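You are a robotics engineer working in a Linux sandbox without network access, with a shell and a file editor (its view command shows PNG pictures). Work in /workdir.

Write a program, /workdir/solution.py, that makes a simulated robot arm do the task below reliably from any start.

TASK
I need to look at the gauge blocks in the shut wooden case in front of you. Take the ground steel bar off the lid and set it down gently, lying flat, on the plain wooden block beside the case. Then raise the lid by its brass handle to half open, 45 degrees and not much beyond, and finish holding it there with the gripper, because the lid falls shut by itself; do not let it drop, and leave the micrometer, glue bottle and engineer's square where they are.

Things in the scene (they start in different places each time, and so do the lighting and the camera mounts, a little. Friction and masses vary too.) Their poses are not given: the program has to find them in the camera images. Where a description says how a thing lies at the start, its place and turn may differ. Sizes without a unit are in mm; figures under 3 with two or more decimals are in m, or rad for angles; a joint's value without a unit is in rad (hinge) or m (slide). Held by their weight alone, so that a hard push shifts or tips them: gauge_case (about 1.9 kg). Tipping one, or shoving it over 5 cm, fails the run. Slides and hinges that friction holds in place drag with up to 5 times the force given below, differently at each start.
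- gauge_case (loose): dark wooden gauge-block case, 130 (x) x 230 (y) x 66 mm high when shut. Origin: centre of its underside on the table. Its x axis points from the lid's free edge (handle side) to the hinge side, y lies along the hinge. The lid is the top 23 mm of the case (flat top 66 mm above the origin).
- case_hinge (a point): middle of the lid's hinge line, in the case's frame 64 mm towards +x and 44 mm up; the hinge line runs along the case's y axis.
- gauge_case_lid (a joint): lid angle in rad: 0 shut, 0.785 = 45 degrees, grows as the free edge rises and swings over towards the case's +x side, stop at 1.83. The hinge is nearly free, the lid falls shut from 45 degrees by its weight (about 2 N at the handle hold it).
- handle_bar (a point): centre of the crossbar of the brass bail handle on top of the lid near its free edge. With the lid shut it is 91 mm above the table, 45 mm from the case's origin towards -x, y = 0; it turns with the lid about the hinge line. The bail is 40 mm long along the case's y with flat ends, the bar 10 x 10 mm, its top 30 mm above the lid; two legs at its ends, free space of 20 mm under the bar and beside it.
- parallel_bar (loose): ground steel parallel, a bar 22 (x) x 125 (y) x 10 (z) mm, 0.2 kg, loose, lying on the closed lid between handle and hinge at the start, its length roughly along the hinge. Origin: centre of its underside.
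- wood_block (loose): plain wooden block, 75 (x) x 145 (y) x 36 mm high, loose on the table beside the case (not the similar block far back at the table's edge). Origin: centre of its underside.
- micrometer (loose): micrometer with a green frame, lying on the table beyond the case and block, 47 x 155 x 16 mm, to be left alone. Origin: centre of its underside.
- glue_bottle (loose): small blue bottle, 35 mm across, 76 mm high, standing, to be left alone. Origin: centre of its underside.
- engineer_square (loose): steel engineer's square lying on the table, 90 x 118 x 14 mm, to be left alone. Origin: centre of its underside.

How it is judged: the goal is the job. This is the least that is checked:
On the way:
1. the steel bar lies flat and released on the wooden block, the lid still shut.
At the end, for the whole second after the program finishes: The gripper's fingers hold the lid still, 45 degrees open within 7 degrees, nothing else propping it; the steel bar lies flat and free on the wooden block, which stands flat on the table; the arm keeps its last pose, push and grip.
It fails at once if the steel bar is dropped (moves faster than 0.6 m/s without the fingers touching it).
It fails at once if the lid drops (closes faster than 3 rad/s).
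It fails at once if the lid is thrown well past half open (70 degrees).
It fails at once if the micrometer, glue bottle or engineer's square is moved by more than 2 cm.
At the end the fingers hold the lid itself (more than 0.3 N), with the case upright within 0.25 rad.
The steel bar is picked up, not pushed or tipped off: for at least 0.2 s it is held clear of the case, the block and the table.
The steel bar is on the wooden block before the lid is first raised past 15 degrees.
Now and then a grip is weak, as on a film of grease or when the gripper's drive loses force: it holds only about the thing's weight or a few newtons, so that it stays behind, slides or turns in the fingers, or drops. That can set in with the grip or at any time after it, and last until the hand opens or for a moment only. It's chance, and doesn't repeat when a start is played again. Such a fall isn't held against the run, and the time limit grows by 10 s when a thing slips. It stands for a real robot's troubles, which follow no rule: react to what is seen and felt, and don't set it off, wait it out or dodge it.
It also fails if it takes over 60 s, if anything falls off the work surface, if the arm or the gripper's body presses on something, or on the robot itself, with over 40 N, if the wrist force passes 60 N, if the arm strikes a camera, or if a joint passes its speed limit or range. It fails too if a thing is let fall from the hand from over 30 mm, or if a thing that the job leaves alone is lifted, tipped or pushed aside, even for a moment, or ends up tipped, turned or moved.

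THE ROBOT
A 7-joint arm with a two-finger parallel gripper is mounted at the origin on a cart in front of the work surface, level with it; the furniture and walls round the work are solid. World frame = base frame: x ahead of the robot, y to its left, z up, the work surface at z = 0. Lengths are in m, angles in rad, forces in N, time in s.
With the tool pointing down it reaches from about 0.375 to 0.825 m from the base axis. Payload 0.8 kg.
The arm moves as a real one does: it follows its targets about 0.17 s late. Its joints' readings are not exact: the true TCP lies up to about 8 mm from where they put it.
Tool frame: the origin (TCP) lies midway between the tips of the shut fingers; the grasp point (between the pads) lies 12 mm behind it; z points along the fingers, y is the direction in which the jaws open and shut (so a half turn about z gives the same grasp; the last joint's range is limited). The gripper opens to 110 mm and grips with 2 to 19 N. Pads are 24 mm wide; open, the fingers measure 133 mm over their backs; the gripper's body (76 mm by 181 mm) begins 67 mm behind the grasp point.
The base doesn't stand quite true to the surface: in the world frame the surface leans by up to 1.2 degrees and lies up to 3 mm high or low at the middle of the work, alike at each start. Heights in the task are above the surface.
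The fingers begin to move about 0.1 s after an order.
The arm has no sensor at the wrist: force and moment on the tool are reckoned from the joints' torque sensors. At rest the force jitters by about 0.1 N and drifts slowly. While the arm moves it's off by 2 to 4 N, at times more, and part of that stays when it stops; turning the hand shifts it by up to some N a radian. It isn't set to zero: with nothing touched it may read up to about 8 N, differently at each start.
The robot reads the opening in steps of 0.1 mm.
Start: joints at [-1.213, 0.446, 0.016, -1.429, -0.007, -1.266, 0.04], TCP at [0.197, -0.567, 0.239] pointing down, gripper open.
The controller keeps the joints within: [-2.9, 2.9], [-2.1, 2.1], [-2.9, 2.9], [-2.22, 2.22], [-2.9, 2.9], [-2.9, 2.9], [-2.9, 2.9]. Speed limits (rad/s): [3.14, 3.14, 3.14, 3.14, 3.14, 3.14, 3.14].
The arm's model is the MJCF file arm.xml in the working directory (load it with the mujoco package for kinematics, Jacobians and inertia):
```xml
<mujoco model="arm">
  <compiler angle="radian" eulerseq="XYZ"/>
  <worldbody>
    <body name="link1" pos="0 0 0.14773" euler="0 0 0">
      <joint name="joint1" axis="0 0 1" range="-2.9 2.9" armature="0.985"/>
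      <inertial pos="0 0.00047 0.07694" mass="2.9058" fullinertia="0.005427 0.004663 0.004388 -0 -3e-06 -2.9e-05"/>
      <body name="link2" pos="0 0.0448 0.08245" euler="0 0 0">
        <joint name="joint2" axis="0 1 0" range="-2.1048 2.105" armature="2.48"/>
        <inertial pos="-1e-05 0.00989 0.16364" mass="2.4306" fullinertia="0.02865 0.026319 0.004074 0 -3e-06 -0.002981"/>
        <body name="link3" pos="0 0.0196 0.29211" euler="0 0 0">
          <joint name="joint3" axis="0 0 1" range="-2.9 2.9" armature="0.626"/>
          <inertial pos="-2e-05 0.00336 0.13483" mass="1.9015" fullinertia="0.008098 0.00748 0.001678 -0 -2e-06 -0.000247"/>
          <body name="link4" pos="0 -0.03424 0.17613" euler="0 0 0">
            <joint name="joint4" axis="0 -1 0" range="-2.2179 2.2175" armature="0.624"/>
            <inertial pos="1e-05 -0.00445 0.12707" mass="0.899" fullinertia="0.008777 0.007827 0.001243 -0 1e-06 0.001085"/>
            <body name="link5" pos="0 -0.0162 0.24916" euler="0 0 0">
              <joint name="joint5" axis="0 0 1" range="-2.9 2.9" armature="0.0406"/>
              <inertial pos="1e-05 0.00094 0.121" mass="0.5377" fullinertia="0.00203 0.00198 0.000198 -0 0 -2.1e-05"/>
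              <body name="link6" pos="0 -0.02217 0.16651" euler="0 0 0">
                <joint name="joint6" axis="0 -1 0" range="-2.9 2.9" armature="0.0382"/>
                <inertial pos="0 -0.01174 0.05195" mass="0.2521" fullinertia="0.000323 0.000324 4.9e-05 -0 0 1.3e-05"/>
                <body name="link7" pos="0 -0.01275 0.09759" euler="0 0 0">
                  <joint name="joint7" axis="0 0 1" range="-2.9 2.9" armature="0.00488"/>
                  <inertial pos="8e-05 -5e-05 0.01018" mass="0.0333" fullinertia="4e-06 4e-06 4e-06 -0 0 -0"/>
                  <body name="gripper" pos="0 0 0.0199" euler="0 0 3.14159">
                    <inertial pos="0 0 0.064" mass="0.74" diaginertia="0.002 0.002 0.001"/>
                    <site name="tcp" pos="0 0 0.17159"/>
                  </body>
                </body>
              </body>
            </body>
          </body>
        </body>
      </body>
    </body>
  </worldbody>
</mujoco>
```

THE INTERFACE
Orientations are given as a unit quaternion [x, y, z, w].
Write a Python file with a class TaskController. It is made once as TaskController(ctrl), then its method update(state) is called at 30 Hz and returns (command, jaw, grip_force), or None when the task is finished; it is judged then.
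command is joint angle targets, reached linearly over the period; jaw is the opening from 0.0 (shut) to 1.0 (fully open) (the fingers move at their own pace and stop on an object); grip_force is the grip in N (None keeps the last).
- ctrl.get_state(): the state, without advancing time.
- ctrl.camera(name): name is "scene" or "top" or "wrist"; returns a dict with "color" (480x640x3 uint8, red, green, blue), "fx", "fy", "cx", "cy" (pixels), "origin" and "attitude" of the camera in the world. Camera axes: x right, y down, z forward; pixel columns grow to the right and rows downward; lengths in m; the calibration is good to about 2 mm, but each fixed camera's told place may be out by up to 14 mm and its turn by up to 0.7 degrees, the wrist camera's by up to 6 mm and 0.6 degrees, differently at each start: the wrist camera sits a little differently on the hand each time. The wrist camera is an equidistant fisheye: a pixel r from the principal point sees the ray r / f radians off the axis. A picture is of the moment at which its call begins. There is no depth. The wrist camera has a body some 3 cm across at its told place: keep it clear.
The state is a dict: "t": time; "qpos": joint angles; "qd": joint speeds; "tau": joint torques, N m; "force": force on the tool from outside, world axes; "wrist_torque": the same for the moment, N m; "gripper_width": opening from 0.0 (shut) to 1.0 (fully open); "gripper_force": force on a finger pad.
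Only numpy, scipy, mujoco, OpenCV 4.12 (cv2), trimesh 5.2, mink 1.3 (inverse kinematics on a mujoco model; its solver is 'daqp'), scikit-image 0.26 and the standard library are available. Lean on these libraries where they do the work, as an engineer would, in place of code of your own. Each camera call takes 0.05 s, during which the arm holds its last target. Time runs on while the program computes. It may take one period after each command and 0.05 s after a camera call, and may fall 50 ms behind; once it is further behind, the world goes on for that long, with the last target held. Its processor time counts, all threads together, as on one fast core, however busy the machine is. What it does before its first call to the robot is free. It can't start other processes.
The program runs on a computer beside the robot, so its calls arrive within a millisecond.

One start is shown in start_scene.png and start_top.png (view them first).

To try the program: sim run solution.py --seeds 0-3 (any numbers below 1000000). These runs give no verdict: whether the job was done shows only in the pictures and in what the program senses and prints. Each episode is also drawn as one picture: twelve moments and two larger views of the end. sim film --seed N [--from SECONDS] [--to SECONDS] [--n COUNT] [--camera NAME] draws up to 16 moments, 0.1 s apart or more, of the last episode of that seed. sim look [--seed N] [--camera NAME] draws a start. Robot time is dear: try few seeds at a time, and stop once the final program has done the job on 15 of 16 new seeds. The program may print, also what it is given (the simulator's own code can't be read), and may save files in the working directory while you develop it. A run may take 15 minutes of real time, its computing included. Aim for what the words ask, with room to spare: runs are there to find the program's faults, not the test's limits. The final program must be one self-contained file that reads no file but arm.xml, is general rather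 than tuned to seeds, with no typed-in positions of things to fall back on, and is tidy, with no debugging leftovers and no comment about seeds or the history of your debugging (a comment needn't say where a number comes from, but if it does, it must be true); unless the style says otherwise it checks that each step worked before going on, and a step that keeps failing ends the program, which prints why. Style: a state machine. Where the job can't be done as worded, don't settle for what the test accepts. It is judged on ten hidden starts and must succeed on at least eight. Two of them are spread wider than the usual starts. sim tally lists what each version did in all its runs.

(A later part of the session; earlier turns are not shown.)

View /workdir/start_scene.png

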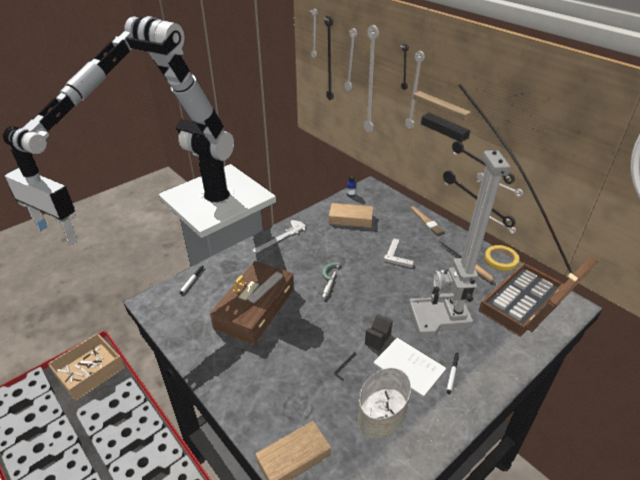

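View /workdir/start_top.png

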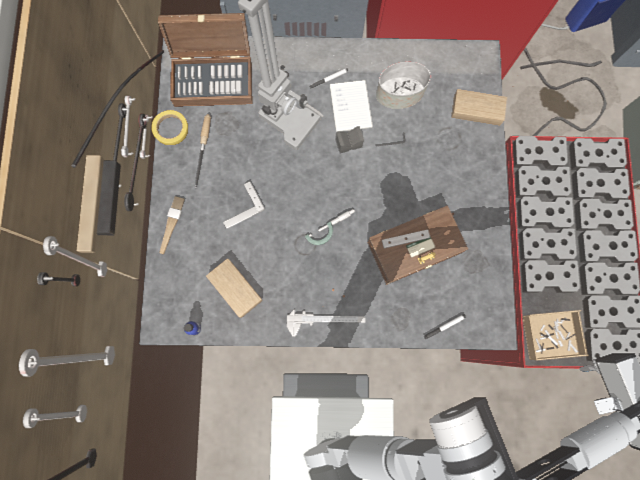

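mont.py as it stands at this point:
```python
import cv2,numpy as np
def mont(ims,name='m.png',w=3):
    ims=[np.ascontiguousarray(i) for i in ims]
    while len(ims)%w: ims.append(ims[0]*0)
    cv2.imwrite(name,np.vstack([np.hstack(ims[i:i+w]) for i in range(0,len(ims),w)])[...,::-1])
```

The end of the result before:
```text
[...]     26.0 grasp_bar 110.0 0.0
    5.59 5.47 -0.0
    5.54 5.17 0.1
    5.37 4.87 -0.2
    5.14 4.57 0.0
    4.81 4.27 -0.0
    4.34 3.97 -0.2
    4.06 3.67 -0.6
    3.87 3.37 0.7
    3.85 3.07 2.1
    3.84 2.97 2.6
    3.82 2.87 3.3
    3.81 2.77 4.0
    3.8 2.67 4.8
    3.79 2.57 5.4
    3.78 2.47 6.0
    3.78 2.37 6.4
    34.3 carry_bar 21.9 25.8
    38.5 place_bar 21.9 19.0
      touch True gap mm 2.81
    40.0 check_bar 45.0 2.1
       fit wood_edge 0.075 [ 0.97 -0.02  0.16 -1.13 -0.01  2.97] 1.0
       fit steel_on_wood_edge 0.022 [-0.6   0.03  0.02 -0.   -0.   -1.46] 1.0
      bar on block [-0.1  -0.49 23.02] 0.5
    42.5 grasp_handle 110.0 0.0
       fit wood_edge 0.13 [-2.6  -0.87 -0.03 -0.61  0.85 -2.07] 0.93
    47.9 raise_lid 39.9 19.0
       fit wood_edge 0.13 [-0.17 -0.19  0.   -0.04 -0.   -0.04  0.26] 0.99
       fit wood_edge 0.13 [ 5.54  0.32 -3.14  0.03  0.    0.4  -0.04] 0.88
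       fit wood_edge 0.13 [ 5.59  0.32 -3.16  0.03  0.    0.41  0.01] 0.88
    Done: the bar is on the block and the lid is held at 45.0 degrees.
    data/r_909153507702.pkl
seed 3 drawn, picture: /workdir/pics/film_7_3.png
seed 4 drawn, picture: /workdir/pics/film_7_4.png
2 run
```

View /workdir/pics/film_7_3.png

```bash
cd /workdir; python -c "import matplotlib; print(1)"; cat > show.py <<'E'
from mont import *
import pickle,sys
np.set_printoptions(suppress=True,linewidth=170,precision=1)
sh,log,d=pickle.load(open(sys.argv[1],'rb'))
mont([s['color'] for s in sh][-12:])
if len(sys.argv)>2:
  for st,n,T,t in log[::int(sys.argv[4]) if len(sys.argv)>4 else 3]:
    if float(sys.argv[2])<st['t']<float(sys.argv[3]): print(f"{st['t']:.2f}",n,t[:3,3]*1e3,(T-t)[:3,3]*1e3,st['force'],round(st['gripper_width']*110,1),round(st['gripper_force'],1))
E
python show.py data/r_897022656996.pkl 13 21 4; python show.py data/r_897022656996.pkl 28 37 6
```

View /workdir/m.png

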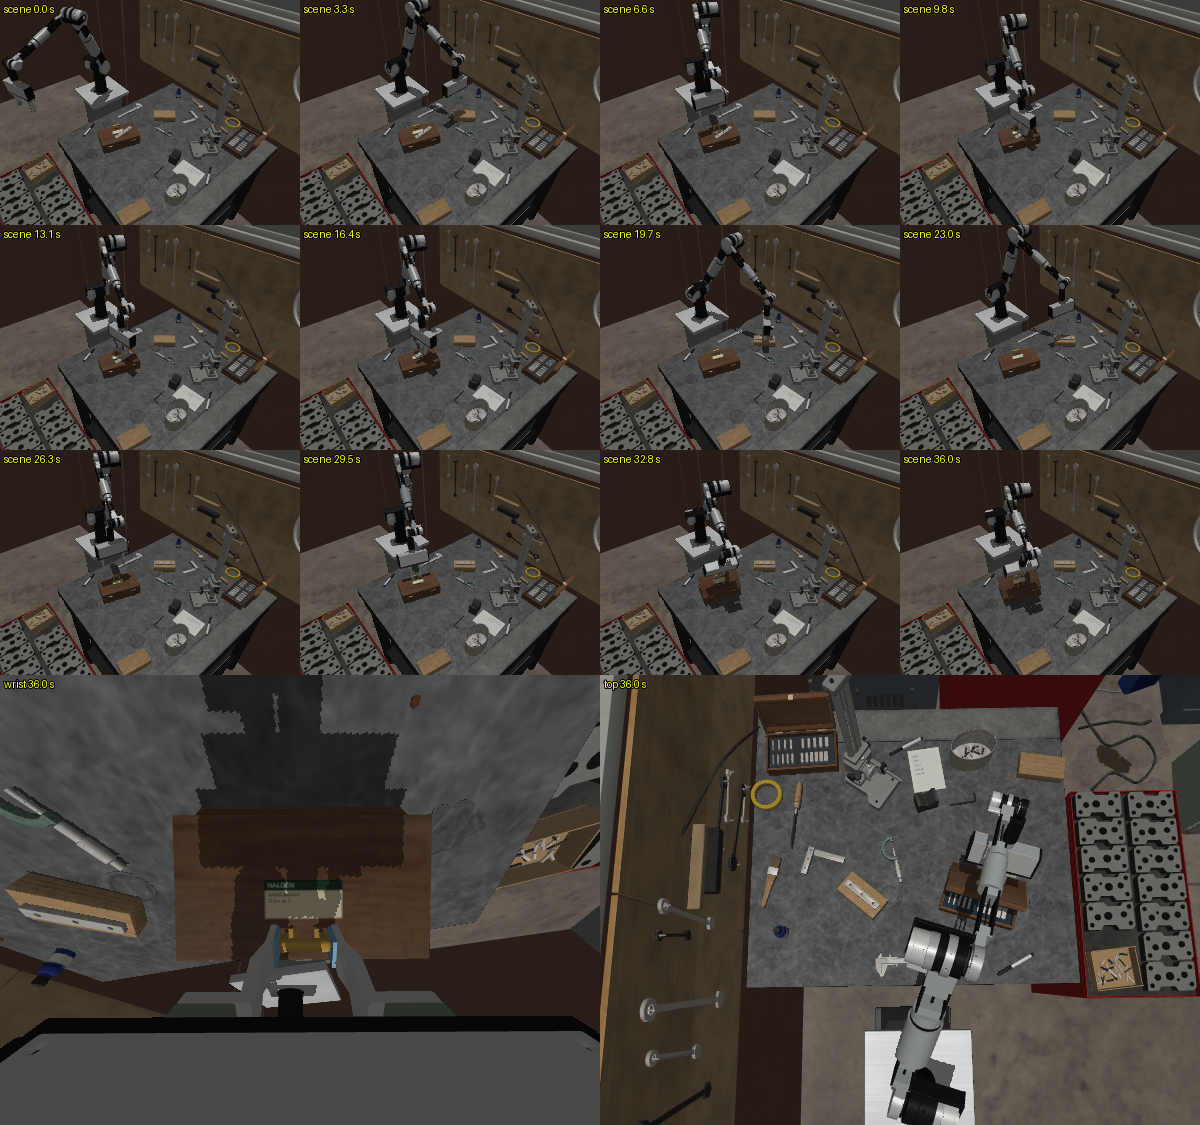

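```text
13.07 grasp_bar [ 557.6 -170.6  115.8] [ 0.1 -0.1 -1.5] [-0.1  0.1 -0.8] 37.9 0.0
13.20 grasp_bar [ 557.8 -170.7  115.8] [-0.2 -0.1 -5.3] [ 0.3 -0.1 -0.6] 37.9 0.0
13.33 grasp_bar [ 559.7 -171.2  115.6] [ -2.2   0.4 -11.3] [-0.1  0.4 -0.9] 37.9 0.0
13.47 grasp_bar [ 561.3 -171.6  111.3] [ -3.9   0.8 -14.9] [0.8 0.1 0.5] 37.9 0.0
13.60 grasp_bar [ 559.6 -171.1  101.9] [ -2.2   0.3 -14.1] [ 1.7 -0.1 -1.3] 37.9 0.0
13.73 grasp_bar [ 558.3 -170.8   92.2] [ -1.1  -0.1 -12.6] [ 0.3 -0.5 -0.3] 37.9 0.0
13.87 grasp_bar [ 557.7 -170.6   83.3] [ -0.6  -0.2 -10.4] [ 1.3  0.4 -0. ] 37.9 0.0
14.00 grasp_bar [ 557.4 -170.5   75.8] [-0.3 -0.3 -7.4] [1.2 0.6 0.6] 37.9 0.0
14.13 grasp_bar [ 557.3 -170.5   70.4] [-0.2 -0.4 -4. ] [ 0.4  0.8 -0.2] 37.9 0.0
14.27 grasp_bar [ 557.2 -170.5   67.7] [-0.1 -0.4 -1.7] [-0.3  1.7  7.1] 37.9 3.5
14.40 grasp_bar [ 557.2 -170.5   67.7] [-0.2 -0.4 -1.7] [-1.9  2.2  8.7] 38.1 4.3
14.53 grasp_bar [ 557.3 -170.5   67.7] [-0.2 -0.4 -1.7] [-2.5  2.5  9.1] 38.1 4.5
14.67 grasp_bar [ 557.3 -170.5   67.7] [-0.2 -0.4 -1.7] [-2.5  2.7  9.2] 38.1 4.5
14.80 grasp_bar [ 556.4 -170.8   67.6] [ 0.7 -0.1 -1.6] [-5.9  0.8 14.9] 33.3 7.7
14.93 grasp_bar [ 556.5 -171.1   67.6] [ 0.6  0.2 -1.6] [-4.6  0.2 13.4] 21.9 23.1
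15.07 grasp_bar [ 556.5 -171.1   67.6] [ 0.6  0.2 -1.6] [-4.7  0.2 13.2] 21.9 23.1
15.20 carry_bar [ 556.5 -171.1   67.6] [ 0.6  0.2 -1. ] [-4.6  0.1 13.3] 21.9 23.1
15.33 carry_bar [ 556.5 -171.1   67.6] [0.6 0.2 4. ] [-4.7  0.2 13.3] 21.9 23.1
15.47 carry_bar [ 556.4 -171.    67.7] [ 0.7  0.1 14.4] [ 2.2 -2.9 -0.5] 21.9 20.5
15.60 carry_bar [ 552.4 -169.8   71.8] [ 4.7 -1.1 23.7] [-0.   0.5 -2.7] 21.9 19.0
15.73 carry_bar [ 553.5 -170.    85.7] [ 3.6 -0.9 21.4] [ 3.1 -0.2 -2.1] 21.9 19.0
15.87 carry_bar [ 556.1 -170.6  100.7] [ 1.  -0.3 12.9] [ 0.7 -0.3 -2.5] 21.9 19.0
16.00 carry_bar [ 556.9 -170.8  110.2] [ 0.2 -0.1  4.6] [ 1.4 -0.7 -1.6] 21.9 19.0
16.13 carry_bar [ 557.  -170.8  113.7] [0.5 1.2 1.1] [ 0.6 -1.2 -2.9] 21.9 19.0
16.27 carry_bar [ 556.9 -170.7  114.2] [2.8 8.8 0.6] [ 0.3 -0.9 -2.4] 21.9 19.0
16.40 carry_bar [ 558.4 -165.9  114.4] [ 5.9 21.8  0.4] [ 0.5 -1.6 -1.7] 21.9 19.0
16.53 carry_bar [ 562.1 -152.4  114.7] [ 8.4 37.1  0.1] [ 0.2 -0.6 -3.2] 21.9 19.0
16.67 carry_bar [ 567.9 -128.7  115. ] [ 8.7 52.  -0.2] [-0.9 -1.9 -2.7] 21.9 19.0
16.80 carry_bar [574.3 -94.5 115.5] [ 6.  63.5 -0.7] [ 0.9 -1.5 -3.3] 21.9 19.0
16.93 carry_bar [579.4 -51.9 116.1] [ 1.  69.4 -1.3] [ 0.5 -0.6 -2.3] 21.9 19.0
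17.07 carry_bar [581.4  -4.5 116.6] [-4.8 68.7 -1.8] [ 2.  -1.1 -2.3] 21.9 19.0
17.20 carry_bar [579.4  43.3 117. ] [-9.2 61.5 -2.2] [ 1.9  0.7 -1.7] 21.9 19.0
17.33 carry_bar [574.1  86.8 117.1] [-10.9  49.2  -2.4] [ 1.3 -0.3 -1.8] 21.9 19.0
17.47 carry_bar [567.4 121.7 117.1] [-9.8 34.6 -2.4] [ 1.2 -0.4 -2.9] 21.9 19.0
17.60 carry_bar [561.8 145.  117.2] [-7.1 21.2 -2.4] [ 1.5 -1.2 -1.5] 21.9 19.0
17.73 carry_bar [558.3 159.2 117. ] [-4.3  9.3 -2.2] [ 1.6  0.  -1.8] 21.9 19.0
17.87 carry_bar [557.  165.5 116.7] [-3.1  3.  -2.5] [ 1.6  0.4 -2.5] 21.9 19.0
18.00 carry_bar [556.5 168.6 116.4] [-2.6 -0.  -7.3] [ 1.8 -0.3 -1.7] 21.9 19.0
18.13 carry_bar [555.4 170.3 114. ] [ -1.4  -1.8 -16.7] [ 1.7 -1.4 -0.7] 21.8 19.0
18.27 carry_bar [555.2 170.  105.3] [ -1.3  -1.5 -24.7] [ 2.4 -1.3 -0.7] 21.8 19.0
18.40 carry_bar [554.5 169.2  89. ] [ -0.6  -0.7 -26.1] [ 1.7 -2.  -2.5] 21.8 19.0
18.53 carry_bar [554.  168.7  70.6] [ -0.1  -0.2 -22.4] [ 1.7 -1.4 -2.5] 21.8 19.0
18.67 carry_bar [553.7 168.5  54.4] [  0.2   0.1 -14.6] [-0.   0.9 -2.7] 21.8 19.0
18.80 carry_bar [553.6 168.4  43.4] [ 0.3  0.2 -5.9] [ 1.9  0.1 -2.7] 21.8 19.0
18.93 carry_bar [553.8 168.4  38.7] [ 0.2  0.1 -1.3] [ 1.4 -0.4 -2. ] 21.8 19.0
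19.07 carry_bar [554.1 168.6  38. ] [-0.2 -0.  -0.6] [ 1.3 -0.6 -1.6] 21.8 19.0
19.20 place_bar [554.3 168.6  38. ] [-0.4 -0.1 -0.6] [ 1.2 -0.7 -1.6] 21.8 19.0
19.33 place_bar [554.3 168.6  38. ] [-0.4 -0.1 -0.6] [ 1.  -0.7 -1. ] 21.8 19.0
19.47 place_bar [554.3 168.6  38. ] [-0.4 -0.1 -0.9] [ 0.7 -0.7  0.9] 21.8 19.0
19.60 place_bar [554.3 168.6  37.9] [ 0. -0.  0.] [ 0.1 -1.   3.7] 21.8 19.0
19.73 place_bar [554.5 168.7  37.8] [-0.2 -0.   0.2] [ 1.3 -0.3  0.6] 26.5 0.0
19.87 place_bar [554.5 168.6  37.7] [-0.2 -0.   0.3] [ 1.3 -0.4  0.6] 42.2 0.0
20.00 place_bar [554.5 168.6  37.7] [-0.2 -0.   0.3] [ 1.2 -0.   0.9] 44.9 0.0
20.13 place_bar [554.5 168.6  37.7] [-0.2 -0.   0.3] [ 1.2 -0.2  0.7] 45.0 0.0
20.27 check_bar [554.4 168.6  37.7] [-0.1  0.   1.5] [ 0.8 -0.4  0.6] 45.0 0.0
20.40 check_bar [553.8 168.4  37.7] [ 0.5  0.2 11.9] [1.  0.2 0.4] 45.0 0.0
20.53 check_bar [551.  167.4  41.4] [ 3.3  1.2 29. ] [ 1.3 -0.8 -0.8] 45.0 0.0
20.67 check_bar [550. 167.  58.] [ 4.3  1.6 35.6] [ 0.4 -1.  -0.2] 45.0 0.0
20.80 check_bar [552.1 167.9  81.7] [ 2.2  0.7 28.1] [ 1.3 -0.5 -1.2] 45.0 0.0
20.93 check_bar [552.9 168.2 101.2] [ 1.4  0.4 13.6] [ 2.1 -0.2  0.7] 45.0 0.0
28.02 grasp_handle [ 498.8 -181.3  101.5] [ -0.4   0.1 -13.6] [ 0.1 -1.   0.3] 60.0 0.0
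28.22 grasp_handle [ 498.4 -181.2   87.6] [ 0.1  0.  -9.3] [ 0.  -0.3  0.8] 60.0 0.0
28.42 grasp_handle [ 498.3 -181.2   78.5] [ 0.2 -0.  -2.9] [ 1.2  0.4 -0.1] 60.0 0.0
28.62 grasp_handle [ 498.4 -181.2   76. ] [ 0.   0.  -0.3] [ 1.2  0.8 -0.3] 60.0 0.0
28.82 grasp_handle [ 498.6 -181.2   75.8] [-0.1  0.  -0.2] [ 1.1  1.1 -0.2] 60.0 0.0
29.02 grasp_handle [ 498.5 -181.2   75.7] [-0.   0.  -0.1] [ 1.3  0.9 -0.2] 51.1 0.0
29.22 grasp_handle [ 498.4 -181.6   75.7] [ 0.1  0.4 -0. ] [0.3 0.9 1.1] 39.9 19.0
29.42 raise_lid [ 498.4 -181.6   75.7] [0.2 0.3 0.2] [0.3 1.  1. ] 39.9 19.0
29.62 raise_lid [ 497.9 -181.4   75.7] [ 1.6 -0.1  3.3] [ 5.  -0.5  0.3] 39.9 19.0
29.82 raise_lid [ 497.5 -180.9   77.9] [ 4.1 -1.2  6.8] [ 2.4 -0.4 -0.3] 39.9 19.0
30.02 raise_lid [ 499.3 -181.3   83.1] [ 4.9 -1.4  7.2] [ 2.5 -0.4  0.3] 39.9 19.0
30.22 raise_lid [ 501.2 -181.7   88.1] [ 4.3 -1.4  5.1] [ 0.5 -0.2  0. ] 39.9 19.0
30.42 raise_lid [ 502.5 -182.1   91.1] [ 3.2 -1.1  2.4] [-1.2  1.8  0.1] 39.9 19.0
30.62 raise_lid [ 502.9 -182.2   91.9] [ 2.7 -1.   1.5] [-5.   1.4  0.5] 39.9 19.0
30.82 raise_lid [ 503.8 -182.4   92.3] [ 1.9 -0.7  1.2] [-4.1  1.6 -0.4] 39.9 19.0
31.07 raise_lid [ 504.5 -182.7   92.7] [ 1.4 -0.6  1.2] [-3.9  1.5 -1.3] 39.9 19.0
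31.27 raise_lid [ 505.6 -183.    93.5] [ 1.5 -0.6  2.7] [-3.   0.8 -2.9] 39.9 19.0
31.47 raise_lid [ 507.1 -183.4   96.5] [ 2.9 -1.   4.8] [-2.3  3.3 -3.4] 39.9 19.0
31.67 raise_lid [ 510.  -184.1  101.7] [ 4.9 -1.6  7. ] [-2.8  0.7 -3.3] 39.9 19.0
31.87 raise_lid [ 514.8 -185.5  109.2] [ 6.9 -2.2  8. ] [-3.5  0.9 -1.3] 39.9 19.1
32.07 raise_lid [ 522.1 -187.5  117.6] [ 7.7 -2.5  7.7] [-3.1  1.7 -2.8] 39.9 19.1
32.27 raise_lid [ 530.5 -189.8  125.7] [ 7.4 -2.5  6.4] [-4.4  0.7 -2.5] 39.9 19.1
32.47 raise_lid [ 538.8 -192.2  132.4] [ 6.  -2.1  4.4] [-4.2  0.3 -0.4] 39.9 19.1
32.67 raise_lid [ 545.5 -194.3  137.3] [ 3.7 -1.3  2.2] [-4.1  3.1  1.7] 39.9 19.1
32.87 raise_lid [ 550.3 -195.8  140.1] [ 0.8 -0.4  0.4] [-3.1  0.7  1.8] 39.9 19.1
33.07 raise_lid [ 551.9 -196.3  141. ] [-0.5  0.  -0.4] [-2.7  2.5  3.4] 39.9 19.1
33.27 raise_lid [ 552.  -196.4  141.1] [-0.6  0.1 -0.5] [-2.   2.2  3.2] 39.9 19.1
33.47 raise_lid [ 552.  -196.3  141.1] [-0.6  0.1 -0.4] [-1.5  1.6  3.5] 39.9 19.1
33.72 raise_lid [ 551.8 -196.3  141. ] [-0.4  0.  -0.3] [-1.3  1.9  3.8] 39.9 19.1
33.92 raise_lid [ 551.7 -196.3  140.9] [-0.4  0.  -0.3] [-0.9  2.1  3.5] 39.9 19.1
34.12 raise_lid [ 551.7 -196.3  140.9] [-0.5  0.  -0.4] [-0.7  1.9  3.1] 39.9 19.1
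34.32 raise_lid [ 551.7 -196.3  140.9] [-0.5  0.  -0.3] [-1.5  2.5  3.7] 39.9 19.1
34.52 raise_lid [ 551.7 -196.3  140.9] [-0.5  0.  -0.3] [-2.1  2.9  4.3] 39.9 19.1
Traceback (most recent call last):
  File "<string>", line 1, in <module>
    import matplotlib; print(1)
    ^^^^^^^^^^^^^^^^^
ModuleNotFoundError: No module named 'matplotlib'
```

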